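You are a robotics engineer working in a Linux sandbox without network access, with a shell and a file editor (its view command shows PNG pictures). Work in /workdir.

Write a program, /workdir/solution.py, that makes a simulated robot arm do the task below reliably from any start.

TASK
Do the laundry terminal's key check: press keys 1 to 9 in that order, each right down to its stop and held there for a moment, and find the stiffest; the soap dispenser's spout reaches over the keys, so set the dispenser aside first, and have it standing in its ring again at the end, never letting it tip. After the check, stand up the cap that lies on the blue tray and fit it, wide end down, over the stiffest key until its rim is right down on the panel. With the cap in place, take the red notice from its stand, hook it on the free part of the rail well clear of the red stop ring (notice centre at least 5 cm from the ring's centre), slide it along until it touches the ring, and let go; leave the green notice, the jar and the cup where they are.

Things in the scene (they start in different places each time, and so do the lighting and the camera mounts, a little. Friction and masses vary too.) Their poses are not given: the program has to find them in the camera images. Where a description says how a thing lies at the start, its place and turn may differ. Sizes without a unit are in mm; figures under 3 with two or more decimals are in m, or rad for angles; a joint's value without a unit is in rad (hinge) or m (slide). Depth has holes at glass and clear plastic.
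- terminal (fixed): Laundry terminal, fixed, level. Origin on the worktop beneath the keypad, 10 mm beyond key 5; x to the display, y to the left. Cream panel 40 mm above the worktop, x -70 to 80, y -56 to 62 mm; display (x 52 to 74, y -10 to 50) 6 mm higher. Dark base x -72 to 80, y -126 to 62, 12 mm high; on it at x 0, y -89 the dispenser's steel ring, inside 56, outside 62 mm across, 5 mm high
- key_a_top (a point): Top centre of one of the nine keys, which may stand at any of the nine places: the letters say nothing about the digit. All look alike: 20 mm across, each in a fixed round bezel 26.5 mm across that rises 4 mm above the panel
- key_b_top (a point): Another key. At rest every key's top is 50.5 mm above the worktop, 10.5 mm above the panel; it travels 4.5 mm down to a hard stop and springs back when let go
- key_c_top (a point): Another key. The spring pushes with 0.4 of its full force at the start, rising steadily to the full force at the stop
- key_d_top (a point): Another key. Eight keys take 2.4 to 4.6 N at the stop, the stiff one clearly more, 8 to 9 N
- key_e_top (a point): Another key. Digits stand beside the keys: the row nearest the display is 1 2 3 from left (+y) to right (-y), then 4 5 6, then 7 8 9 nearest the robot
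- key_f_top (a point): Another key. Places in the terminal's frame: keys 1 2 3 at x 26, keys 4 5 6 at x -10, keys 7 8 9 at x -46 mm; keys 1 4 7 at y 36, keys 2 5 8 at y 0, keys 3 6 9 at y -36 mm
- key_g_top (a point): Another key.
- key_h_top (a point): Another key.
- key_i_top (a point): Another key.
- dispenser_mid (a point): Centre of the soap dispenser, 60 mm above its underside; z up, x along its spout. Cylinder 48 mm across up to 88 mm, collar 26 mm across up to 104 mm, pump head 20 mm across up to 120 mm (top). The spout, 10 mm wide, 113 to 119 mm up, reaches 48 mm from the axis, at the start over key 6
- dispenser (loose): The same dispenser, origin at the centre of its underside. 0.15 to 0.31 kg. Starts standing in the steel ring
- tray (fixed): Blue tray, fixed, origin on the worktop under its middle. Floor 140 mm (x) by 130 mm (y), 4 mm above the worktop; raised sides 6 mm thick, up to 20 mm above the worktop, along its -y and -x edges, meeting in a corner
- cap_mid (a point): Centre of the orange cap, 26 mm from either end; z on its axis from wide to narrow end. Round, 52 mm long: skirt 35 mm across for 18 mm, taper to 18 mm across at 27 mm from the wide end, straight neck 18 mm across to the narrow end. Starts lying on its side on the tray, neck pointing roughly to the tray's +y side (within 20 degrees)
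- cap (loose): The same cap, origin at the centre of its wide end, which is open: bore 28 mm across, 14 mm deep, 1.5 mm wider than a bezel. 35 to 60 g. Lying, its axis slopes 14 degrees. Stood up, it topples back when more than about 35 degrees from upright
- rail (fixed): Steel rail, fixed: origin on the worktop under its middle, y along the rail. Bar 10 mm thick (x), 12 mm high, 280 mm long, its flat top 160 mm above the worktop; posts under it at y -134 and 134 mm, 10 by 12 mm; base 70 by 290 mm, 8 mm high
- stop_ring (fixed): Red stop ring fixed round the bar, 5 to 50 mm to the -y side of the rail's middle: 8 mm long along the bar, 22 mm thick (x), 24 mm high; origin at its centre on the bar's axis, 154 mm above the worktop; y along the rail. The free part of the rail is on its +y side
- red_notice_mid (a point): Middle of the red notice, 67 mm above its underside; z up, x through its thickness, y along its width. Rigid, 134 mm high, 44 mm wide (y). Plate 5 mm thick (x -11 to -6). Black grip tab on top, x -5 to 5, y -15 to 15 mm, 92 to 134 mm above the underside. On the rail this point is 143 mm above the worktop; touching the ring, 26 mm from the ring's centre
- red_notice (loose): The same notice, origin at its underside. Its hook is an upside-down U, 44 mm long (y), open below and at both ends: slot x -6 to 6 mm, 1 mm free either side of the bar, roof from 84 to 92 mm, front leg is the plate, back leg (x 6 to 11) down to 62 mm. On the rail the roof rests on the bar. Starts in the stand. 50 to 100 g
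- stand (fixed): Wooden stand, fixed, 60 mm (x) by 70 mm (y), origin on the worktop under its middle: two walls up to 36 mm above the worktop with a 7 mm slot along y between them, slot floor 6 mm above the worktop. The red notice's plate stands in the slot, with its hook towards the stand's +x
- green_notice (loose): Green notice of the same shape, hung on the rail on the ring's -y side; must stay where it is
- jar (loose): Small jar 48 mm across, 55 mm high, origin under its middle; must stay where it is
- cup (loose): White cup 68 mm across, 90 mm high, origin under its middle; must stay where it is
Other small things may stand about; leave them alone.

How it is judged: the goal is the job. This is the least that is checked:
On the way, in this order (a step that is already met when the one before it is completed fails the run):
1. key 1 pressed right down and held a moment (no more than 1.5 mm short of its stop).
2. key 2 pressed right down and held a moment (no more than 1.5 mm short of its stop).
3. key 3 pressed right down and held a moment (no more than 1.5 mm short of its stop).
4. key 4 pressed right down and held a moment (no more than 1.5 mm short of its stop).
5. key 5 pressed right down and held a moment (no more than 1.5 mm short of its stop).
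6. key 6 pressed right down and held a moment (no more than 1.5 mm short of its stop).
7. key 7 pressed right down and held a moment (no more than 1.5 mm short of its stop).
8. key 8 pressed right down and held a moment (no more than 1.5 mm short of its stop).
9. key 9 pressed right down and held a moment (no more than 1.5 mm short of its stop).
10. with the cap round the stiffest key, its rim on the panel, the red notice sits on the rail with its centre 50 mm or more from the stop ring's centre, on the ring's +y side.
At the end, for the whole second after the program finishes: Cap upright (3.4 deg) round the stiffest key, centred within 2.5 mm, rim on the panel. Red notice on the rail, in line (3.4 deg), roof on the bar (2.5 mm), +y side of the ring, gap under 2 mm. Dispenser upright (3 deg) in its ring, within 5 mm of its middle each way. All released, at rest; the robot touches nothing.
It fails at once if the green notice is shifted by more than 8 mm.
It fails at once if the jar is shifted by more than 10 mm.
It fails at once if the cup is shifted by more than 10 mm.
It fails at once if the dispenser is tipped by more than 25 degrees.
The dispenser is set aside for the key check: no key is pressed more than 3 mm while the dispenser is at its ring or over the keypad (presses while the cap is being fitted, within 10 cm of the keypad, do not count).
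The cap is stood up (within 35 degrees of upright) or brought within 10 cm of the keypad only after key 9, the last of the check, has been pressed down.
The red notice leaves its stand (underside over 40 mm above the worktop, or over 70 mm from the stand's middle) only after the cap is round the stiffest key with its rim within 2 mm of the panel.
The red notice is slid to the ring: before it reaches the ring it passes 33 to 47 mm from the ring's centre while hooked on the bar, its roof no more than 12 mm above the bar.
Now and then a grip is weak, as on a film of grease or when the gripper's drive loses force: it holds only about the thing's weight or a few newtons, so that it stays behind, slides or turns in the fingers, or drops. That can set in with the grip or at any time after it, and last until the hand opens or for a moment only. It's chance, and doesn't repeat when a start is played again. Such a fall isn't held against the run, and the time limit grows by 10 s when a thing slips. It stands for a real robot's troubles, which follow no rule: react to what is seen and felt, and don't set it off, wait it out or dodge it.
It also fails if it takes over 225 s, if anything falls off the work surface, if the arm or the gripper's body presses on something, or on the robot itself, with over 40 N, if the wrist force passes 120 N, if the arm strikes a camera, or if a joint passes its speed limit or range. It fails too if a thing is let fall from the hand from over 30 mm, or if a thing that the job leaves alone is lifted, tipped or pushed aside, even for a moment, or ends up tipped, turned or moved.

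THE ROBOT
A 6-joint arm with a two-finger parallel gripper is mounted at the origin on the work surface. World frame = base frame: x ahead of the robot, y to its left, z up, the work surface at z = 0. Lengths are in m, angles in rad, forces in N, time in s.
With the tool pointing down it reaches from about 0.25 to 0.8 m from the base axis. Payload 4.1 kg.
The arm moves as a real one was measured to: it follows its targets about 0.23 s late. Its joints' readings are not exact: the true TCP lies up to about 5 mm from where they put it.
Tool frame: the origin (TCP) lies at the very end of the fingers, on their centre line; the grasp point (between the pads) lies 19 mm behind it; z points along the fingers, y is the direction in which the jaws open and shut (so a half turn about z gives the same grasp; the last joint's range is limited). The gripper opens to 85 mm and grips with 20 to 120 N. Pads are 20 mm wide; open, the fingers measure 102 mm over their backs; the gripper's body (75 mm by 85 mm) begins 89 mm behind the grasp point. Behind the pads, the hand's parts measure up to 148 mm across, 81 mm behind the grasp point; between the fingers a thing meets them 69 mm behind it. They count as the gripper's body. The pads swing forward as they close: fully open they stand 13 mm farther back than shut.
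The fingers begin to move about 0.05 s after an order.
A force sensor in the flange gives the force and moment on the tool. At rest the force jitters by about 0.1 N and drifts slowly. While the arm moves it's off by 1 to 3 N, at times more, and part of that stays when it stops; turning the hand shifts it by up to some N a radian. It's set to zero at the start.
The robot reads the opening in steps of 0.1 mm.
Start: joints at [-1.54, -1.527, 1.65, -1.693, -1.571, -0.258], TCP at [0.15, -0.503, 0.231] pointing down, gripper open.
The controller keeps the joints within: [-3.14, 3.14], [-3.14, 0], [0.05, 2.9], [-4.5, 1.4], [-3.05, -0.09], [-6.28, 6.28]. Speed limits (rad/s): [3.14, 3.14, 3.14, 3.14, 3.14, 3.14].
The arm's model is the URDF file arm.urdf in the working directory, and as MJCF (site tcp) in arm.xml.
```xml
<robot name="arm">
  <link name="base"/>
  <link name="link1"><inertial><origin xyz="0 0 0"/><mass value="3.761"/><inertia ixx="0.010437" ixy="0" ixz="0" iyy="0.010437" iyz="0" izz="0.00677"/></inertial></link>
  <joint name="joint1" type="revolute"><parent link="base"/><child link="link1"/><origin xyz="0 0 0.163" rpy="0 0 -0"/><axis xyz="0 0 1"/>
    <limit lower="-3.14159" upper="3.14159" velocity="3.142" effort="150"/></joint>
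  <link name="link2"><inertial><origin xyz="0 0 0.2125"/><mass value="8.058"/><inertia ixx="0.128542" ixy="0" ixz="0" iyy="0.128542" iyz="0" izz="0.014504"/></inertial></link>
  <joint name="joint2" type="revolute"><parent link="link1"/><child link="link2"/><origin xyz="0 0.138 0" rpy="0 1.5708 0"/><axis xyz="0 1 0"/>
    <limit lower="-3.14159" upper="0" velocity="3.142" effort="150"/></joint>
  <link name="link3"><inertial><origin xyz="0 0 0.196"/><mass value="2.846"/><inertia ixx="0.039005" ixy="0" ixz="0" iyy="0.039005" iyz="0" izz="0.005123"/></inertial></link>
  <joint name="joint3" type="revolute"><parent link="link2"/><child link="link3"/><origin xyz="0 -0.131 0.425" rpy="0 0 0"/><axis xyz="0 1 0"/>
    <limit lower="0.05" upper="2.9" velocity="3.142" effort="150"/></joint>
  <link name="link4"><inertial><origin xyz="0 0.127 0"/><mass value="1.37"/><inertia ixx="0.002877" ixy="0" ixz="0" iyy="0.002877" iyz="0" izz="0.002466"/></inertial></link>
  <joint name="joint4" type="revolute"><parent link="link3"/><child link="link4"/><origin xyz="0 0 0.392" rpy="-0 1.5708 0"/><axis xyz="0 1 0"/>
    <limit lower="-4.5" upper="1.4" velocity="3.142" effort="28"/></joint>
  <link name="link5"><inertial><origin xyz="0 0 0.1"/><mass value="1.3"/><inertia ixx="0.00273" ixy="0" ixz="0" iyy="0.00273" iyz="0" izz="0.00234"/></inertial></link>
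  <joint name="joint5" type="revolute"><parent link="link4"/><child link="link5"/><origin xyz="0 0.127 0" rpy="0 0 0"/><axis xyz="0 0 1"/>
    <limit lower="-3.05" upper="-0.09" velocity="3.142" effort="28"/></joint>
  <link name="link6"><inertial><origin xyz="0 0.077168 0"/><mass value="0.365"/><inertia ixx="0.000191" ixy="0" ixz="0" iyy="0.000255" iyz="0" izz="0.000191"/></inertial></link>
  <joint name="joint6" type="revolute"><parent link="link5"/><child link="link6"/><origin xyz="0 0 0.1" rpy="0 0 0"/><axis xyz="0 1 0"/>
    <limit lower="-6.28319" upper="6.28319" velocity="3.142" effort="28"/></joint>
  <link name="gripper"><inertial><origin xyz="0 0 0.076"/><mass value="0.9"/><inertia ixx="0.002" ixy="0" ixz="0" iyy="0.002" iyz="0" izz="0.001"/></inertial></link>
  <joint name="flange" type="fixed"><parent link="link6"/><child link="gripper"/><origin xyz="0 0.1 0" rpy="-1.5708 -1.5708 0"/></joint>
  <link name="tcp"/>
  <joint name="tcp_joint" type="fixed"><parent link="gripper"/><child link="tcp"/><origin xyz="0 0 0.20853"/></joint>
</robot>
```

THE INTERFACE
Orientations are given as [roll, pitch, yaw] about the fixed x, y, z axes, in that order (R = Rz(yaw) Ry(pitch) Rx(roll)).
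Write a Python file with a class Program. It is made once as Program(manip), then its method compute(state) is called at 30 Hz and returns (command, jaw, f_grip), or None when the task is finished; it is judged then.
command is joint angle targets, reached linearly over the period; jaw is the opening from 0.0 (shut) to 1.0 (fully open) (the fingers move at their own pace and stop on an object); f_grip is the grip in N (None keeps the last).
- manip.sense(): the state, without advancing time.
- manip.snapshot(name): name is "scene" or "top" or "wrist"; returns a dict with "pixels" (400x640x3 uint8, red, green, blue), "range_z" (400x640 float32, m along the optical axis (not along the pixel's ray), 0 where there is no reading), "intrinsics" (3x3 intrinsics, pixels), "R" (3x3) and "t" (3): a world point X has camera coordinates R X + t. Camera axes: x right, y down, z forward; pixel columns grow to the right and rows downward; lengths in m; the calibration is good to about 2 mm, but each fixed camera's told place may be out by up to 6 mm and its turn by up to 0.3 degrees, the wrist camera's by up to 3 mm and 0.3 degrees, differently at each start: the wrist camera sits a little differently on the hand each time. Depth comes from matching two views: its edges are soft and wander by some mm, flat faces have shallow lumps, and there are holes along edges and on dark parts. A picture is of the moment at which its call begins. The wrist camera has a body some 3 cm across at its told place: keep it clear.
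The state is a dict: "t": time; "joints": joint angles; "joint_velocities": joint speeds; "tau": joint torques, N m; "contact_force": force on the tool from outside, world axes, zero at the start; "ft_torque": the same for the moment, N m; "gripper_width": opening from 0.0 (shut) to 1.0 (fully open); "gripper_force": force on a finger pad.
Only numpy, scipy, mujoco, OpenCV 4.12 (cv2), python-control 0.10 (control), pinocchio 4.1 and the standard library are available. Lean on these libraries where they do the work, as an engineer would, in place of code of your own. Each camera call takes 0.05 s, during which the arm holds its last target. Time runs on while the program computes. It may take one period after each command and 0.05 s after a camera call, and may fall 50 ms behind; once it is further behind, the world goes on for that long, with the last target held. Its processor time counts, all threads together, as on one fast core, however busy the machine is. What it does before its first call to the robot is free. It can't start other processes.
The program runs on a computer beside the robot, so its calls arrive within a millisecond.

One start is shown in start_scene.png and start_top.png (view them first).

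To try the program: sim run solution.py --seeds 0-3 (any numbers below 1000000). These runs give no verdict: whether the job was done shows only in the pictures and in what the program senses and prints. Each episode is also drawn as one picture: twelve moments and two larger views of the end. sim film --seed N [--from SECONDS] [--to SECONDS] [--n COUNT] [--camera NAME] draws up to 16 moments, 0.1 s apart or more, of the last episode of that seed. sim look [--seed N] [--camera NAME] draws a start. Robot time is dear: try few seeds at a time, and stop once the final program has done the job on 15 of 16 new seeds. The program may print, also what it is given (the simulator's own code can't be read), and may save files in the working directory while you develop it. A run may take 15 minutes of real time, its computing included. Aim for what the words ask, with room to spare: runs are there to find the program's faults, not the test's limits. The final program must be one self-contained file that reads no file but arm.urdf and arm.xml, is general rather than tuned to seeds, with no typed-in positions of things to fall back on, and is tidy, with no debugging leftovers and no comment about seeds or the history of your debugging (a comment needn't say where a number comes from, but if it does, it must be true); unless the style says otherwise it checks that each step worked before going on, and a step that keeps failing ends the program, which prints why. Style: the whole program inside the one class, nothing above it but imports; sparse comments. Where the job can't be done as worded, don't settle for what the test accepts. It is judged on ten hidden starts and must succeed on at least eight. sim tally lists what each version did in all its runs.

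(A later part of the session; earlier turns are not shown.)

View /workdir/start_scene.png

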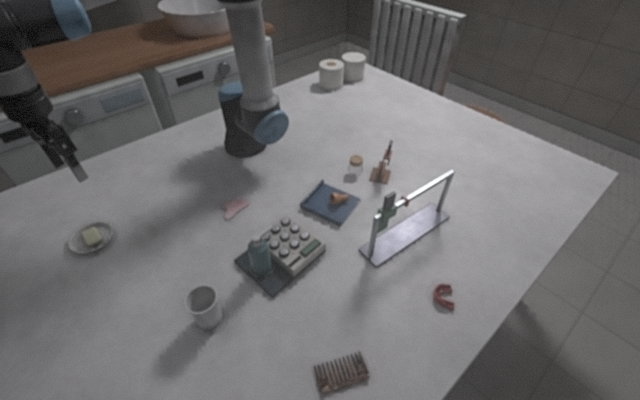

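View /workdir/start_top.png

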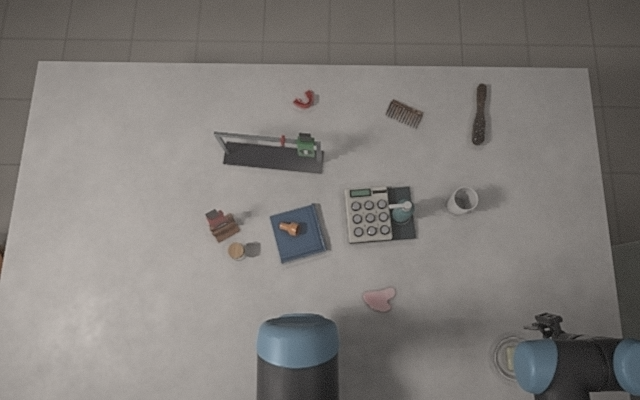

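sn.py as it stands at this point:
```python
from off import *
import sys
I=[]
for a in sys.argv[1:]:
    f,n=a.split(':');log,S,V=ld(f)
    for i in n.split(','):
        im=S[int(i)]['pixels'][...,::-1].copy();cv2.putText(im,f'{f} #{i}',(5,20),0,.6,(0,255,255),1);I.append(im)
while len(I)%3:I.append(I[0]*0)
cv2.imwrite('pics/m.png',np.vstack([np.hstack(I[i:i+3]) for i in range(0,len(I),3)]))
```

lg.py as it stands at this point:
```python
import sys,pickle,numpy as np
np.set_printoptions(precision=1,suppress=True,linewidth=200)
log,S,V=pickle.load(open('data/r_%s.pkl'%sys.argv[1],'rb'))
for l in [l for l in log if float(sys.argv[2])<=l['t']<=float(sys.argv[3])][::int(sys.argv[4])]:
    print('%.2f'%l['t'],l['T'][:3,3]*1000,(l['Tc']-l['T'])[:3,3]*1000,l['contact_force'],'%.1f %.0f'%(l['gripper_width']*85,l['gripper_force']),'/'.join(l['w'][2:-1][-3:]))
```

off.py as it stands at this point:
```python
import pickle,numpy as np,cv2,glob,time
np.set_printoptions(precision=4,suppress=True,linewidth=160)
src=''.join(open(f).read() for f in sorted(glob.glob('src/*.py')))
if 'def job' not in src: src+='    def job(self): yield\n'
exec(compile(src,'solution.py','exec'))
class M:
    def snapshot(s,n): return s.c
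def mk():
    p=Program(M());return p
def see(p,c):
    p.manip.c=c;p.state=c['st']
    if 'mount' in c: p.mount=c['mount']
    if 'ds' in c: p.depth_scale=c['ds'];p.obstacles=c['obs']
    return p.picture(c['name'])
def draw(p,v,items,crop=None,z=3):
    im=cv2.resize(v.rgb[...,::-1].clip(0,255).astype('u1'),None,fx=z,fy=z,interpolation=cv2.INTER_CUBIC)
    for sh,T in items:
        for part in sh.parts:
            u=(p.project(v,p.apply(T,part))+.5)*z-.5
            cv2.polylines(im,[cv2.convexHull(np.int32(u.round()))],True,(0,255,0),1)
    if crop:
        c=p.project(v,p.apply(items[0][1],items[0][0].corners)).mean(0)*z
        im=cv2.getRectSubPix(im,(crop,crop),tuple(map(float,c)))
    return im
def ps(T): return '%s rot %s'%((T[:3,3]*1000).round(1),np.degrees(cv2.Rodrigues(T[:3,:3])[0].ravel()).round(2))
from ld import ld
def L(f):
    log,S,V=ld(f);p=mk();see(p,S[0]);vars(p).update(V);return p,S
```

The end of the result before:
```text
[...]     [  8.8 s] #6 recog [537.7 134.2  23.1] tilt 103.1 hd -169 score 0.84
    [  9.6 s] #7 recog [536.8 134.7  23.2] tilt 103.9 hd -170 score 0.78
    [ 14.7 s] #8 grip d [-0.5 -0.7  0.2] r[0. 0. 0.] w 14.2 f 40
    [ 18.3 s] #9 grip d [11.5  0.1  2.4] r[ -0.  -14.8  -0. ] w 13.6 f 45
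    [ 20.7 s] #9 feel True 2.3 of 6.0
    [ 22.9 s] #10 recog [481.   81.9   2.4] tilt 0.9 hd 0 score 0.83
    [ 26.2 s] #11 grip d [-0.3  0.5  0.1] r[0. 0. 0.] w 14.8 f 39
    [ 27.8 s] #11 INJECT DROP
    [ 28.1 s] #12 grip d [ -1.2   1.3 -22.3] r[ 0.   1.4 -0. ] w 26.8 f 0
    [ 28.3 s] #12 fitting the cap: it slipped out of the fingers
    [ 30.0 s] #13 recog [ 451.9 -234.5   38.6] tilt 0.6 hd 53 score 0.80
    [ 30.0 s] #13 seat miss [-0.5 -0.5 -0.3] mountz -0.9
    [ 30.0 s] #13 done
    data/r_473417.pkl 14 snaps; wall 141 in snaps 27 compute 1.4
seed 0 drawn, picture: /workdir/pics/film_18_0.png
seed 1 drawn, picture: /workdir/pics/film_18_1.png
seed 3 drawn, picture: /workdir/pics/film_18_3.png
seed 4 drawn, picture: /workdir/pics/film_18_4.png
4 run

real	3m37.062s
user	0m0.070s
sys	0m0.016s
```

```bash
cd /workdir; python sn.py 54120:11,13,15 646203:12,14,17 473417:8,9 636429:10; python lg.py 473417 14.7 18.4 6;  python lg.py 636429 20.8 22.4 4
```

View /workdir/pics/m.png

View /workdir/pics/film_18_1.png

```text
14.70 [502.5 128.6  51.8] [0.  0.  0.1] [ 3.6 -1.4 -0.4] 14.2 40 inspect_grip/inspect_grip/settle
14.95 [502.4 128.6  53.7] [0.1 0.  9.6] [ 3.4 -1.5 -1.1] 13.6 44 stand_cap/travel/follow
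15.15 [502.6 128.5  63. ] [-0.3 -0.6  1. ] [ 3.6 -1.6 -0.8] 13.6 44 stand_cap/travel/follow
15.35 [501.9 127.3  63.3] [-1.1 -2.4  0.7] [ 3.8 -2.5 -0.8] 13.6 45 stand_cap/travel/follow
15.55 [500.9 124.   63.3] [-1.9 -3.   0.7] [ 3.9 -1.8 -0.2] 13.6 45 stand_cap/travel/follow
15.75 [499.2 120.2  63.4] [-2.1 -3.1  0.5] [ 3.5 -1.1  0.1] 13.6 45 stand_cap/travel/follow
15.95 [497.2 116.3  63.5] [-1.9 -3.2  0.5] [ 5.2 -0.9 -0.8] 13.6 45 stand_cap/travel/follow
16.15 [495.1 112.3  63.5] [-1.8 -3.2  0.4] [ 5.1 -0.3  0.9] 13.6 45 stand_cap/travel/follow
16.35 [493.2 108.4  63.6] [-1.7 -3.2  0.4] [ 5.4  0.2 -0.2] 13.6 45 stand_cap/travel/follow
16.55 [491.2 104.5  63.6] [-1.6 -3.2  0.3] [ 6.5 -1.1  0.3] 13.6 45 stand_cap/travel/follow
16.75 [489.3 100.5  63.7] [-1.5 -3.2  0.3] [ 7.1  0.7 -0.2] 13.6 45 stand_cap/travel/follow
16.95 [487.3  96.6  63.7] [-1.5 -3.2  0.2] [7.3 1.8 0.4] 13.6 45 stand_cap/travel/follow
17.15 [485.4  92.6  63.8] [-1.4 -3.2  0.2] [ 7.4  1.8 -0.3] 13.6 45 stand_cap/travel/follow
17.35 [483.5  88.7  63.8] [-1.4 -3.2  0.2] [ 8.3  2.2 -0.1] 13.6 45 stand_cap/travel/follow
17.55 [481.7  84.7  63.8] [-1.4 -3.1  0.2] [ 7.8  2.6 -1.2] 13.6 45 stand_cap/travel/follow
17.75 [479.8  80.8  63.8] [-0.9 -2.3  0.2] [ 9.6  2.2 -1.6] 13.6 45 stand_cap/travel/follow
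17.95 [478.7  78.5  63.6] [-0.1 -0.6  0.3] [ 8.6  2.8 -2.6] 13.6 45 inspect_grip/settle/wait
18.15 [478.6  78.   63.8] [ 0.  -0.1  0.2] [ 8.4  2.4 -2.1] 13.6 45 inspect_grip/inspect_grip/settle
20.86 [636.6 -23.1  45.8] [-0.2 -0.1  0.1] [-7.8 -2.9 -0.7] 14.4 40 stand_cap/travel/follow
20.99 [636.3 -23.3  45.9] [-2.7 -1.4  0.1] [-8.  -3.1 -0.7] 14.4 40 stand_cap/travel/follow
21.12 [633.9 -24.5  45.8] [-6.8 -3.8  0.1] [-7.3 -2.5 -0.2] 14.4 40 stand_cap/travel/follow
21.26 [628.2 -27.6  45.9] [-9.4 -5.1  0. ] [-6.9 -4.3 -0.1] 14.4 40 stand_cap/travel/follow
21.39 [620.4 -31.9  45.9] [-9.7 -5.3  0.1] [-9.9 -4.6 -1.1] 14.4 40 stand_cap/travel/follow
21.52 [612.4 -36.3  45.9] [-7.3 -4.   0. ] [-11.2  -6.3  -0.6] 14.4 40 stand_cap/travel/follow
21.66 [606.4 -39.6  45.9] [-3.2 -1.7  0. ] [-10.2  -7.3  -1.1] 14.4 40 stand_cap/travel/follow
21.79 [603.8 -41.   45.9] [-0.7 -0.3 -5.2] [-9.6 -7.9 -0.1] 14.4 40 stand_cap/travel/follow
21.93 [603.4 -41.3  41.5] [-0.3 -0.  -9.6] [-9.3 -8.2  1.7] 14.4 40 stand_cap/travel/follow
22.06 [603.  -41.3  33.6] [ 0.1 -0.1 -1.7] [-9.9 -8.9 -0.5] 14.4 40 inspect_grip/settle/wait
22.19 [603.  -41.3  32.2] [ 0.1 -0.  -0.2] [-9.7 -8.8 -0.4] 14.4 40 inspect_grip/inspect_grip/settle
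22.38 [603.1 -41.3  32. ] [ 0.1  0.  -1.5] [-9.6 -8.8 -0.2] 14.4 40 stand_cap/move/follow
```

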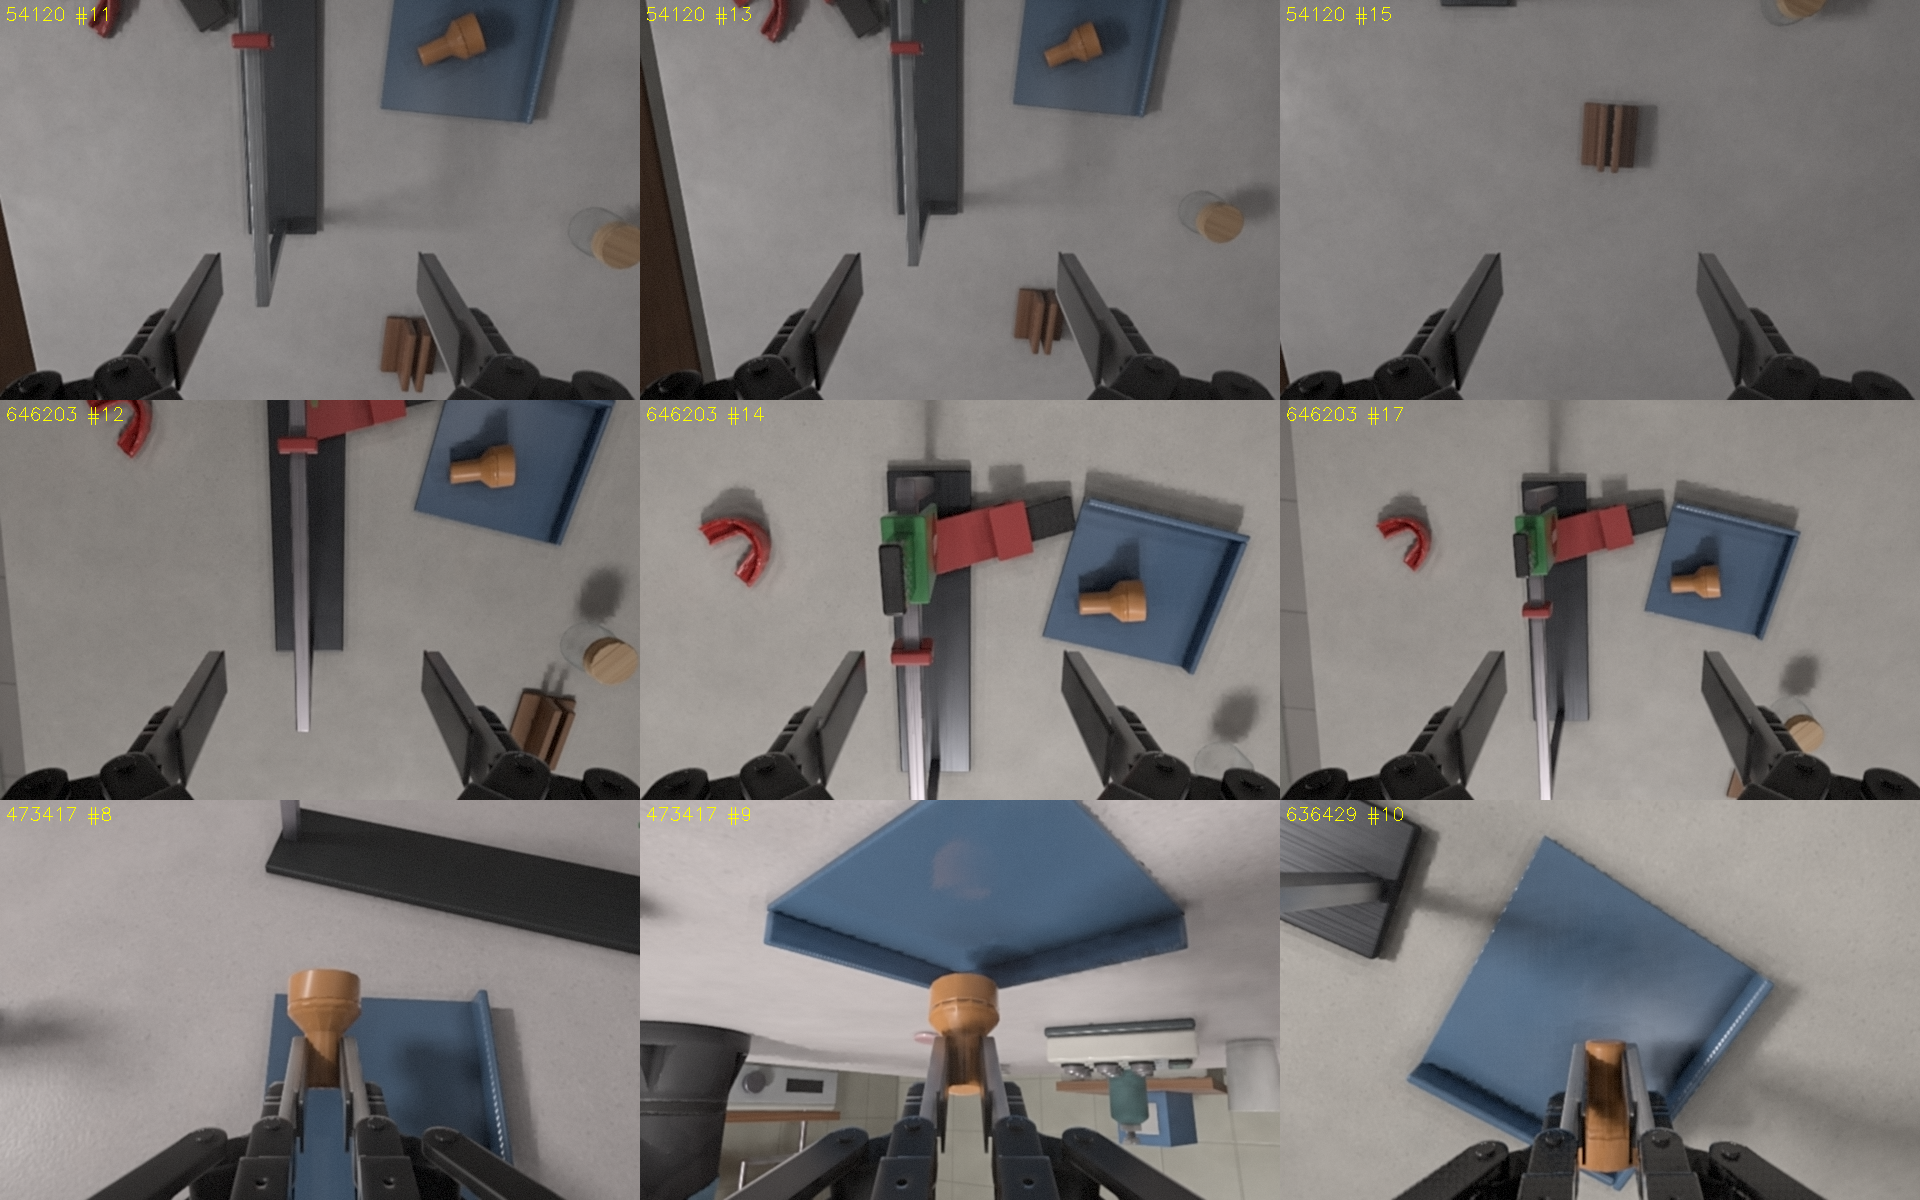

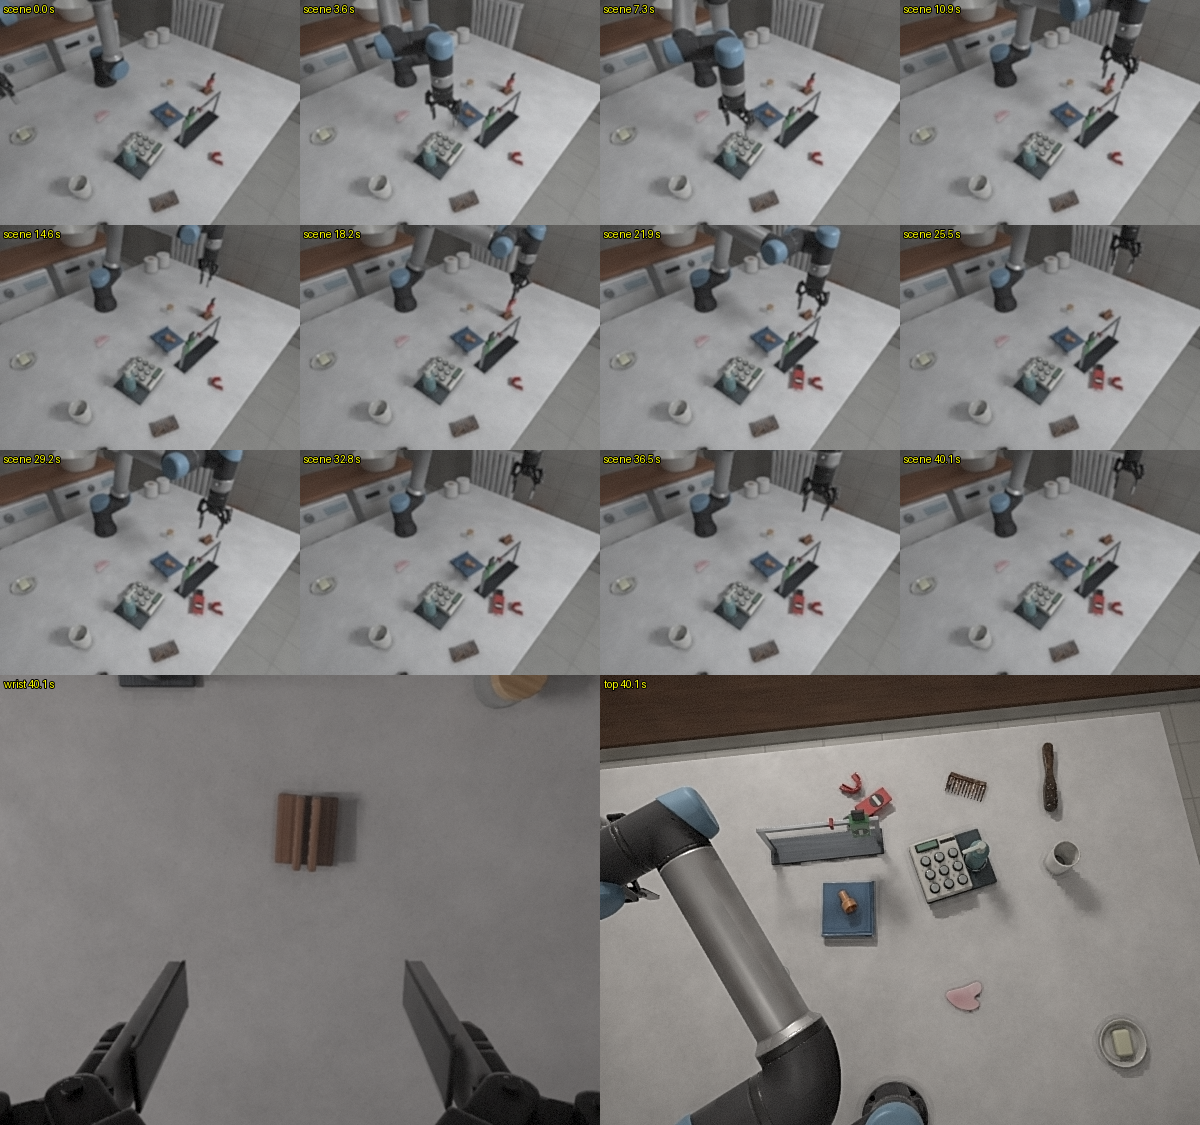

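```bash
cd /workdir; cat > t9.py <<'E'
from off import *
p,S=L('646203');v=see(p,S[14]);p.remember(v);p.q=p.state['joints'];p.floor=v.floor
att=[p.upright((0, 0, 0), np.radians(yaw)) @ p.pose(turn=(0, np.radians(tilt), 0))@ p.upright((0, 0, 0), np.radians(roll)) for yaw, (tilt, roll) in product(range(0, 360, 20), [(90, 0), (78, 180), (90, 90), (90, 270)])]
N=p.spot(v,p.notice,att,v.tcp[:3,3]);p.forget(p.notice,N,.008);print(N)
for a in (45,60,75,88):
  for flip in (0,np.pi):
    hold=p.upright((0,0,.114),np.pi*(N[2,0]<0))@p.pose(turn=(0,np.radians(a),0))@p.down((0,0,-.004),flip)
    print(a,flip,round(p.room([p.reach(N@hold)],.05),4),p.reach(N@hold))
    for turn in (0,np.pi):
        H=p.hung(.075,.032,-.04,turn)@hold;q=p.reach(H);load=SimpleNamespace(shape=p.notice,pose=inv(hold),margin=.01)
        q0=p.reach(p.raised(N@hold,.045))
        print('     ',q,p.room([q],.03),p.room([q],.03,load),q0 is not None and p.route(q0,H,.03,load) is not None)
E
OMP_NUM_THREADS=1 python t9.py
```

```text
[[-0.2     0.3042 -0.9314  0.6786]
 [ 0.0236 -0.9488 -0.315   0.0101]
 [-0.9795 -0.085   0.1826 -0.0016]
 [ 0.      0.      0.      1.    ]]
45 0 0.0038 [-0.5531 -1.2989  2.342  -2.9792 -1.0754 -0.7436]
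      [-0.1049 -1.5781  2.1818 -2.9502 -1.4325  3.002 ] 0.0283611298705589 0.013651747586331383 False
      None -1.0 -1.0 False
45 3.141592653589793 0.0038 [-0.5531 -1.2989  2.342  -2.9792 -1.0754  2.398 ]
      [-0.1049 -1.5781  2.1818 -2.9502 -1.4325 -0.1396] 0.05 0.013651747582943649 False
      None -1.0 -1.0 False
60 0 0.0027 [-0.441  -1.3144  2.1413 -2.5958 -1.281  -0.7076]
      [-0.1325 -1.4842  2.3559 -3.4787 -1.3774  3.0283] 0.0314517399749004 0.013651389105735176 False
      None -1.0 -1.0 False
60 3.141592653589793 0.0027 [-0.441  -1.3144  2.1413 -2.5958 -1.281   2.4339]
      [-0.1325 -1.4842  2.3559 -3.4787 -1.3774 -0.1133] 0.05 0.013651389080055717 False
      None -1.0 -1.0 False
75 0 -0.0216 [-0.3441 -1.2401  1.9128 -2.2534 -1.4562 -0.6505]
      [-0.1544 -1.2491  2.4371 -4.0601 -1.3337  3.0768] 0.03455330136854766 0.01365302065038367 False
      None -1.0 -1.0 False
75 3.141592653589793 0.003 [-0.3441 -1.2401  1.9128 -2.2534 -1.4562  2.4911]
      [-0.1544 -1.2491  2.4371 -4.0601 -1.3336 -0.0648] 0.04326978299380301 0.0136530206295802 False
      None -1.0 -1.0 False
88 0 -0.0396 [-0.2745 -1.1305  1.6994 -1.9684 -1.5828 -0.59  ]
      None -1.0 -1.0 False
      None -1.0 -1.0 False
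88 3.141592653589793 -0.017 [-0.2745 -1.1305  1.6994 -1.9684 -1.5828  2.5515]
      None -1.0 -1.0 False
      None -1.0 -1.0 False
```

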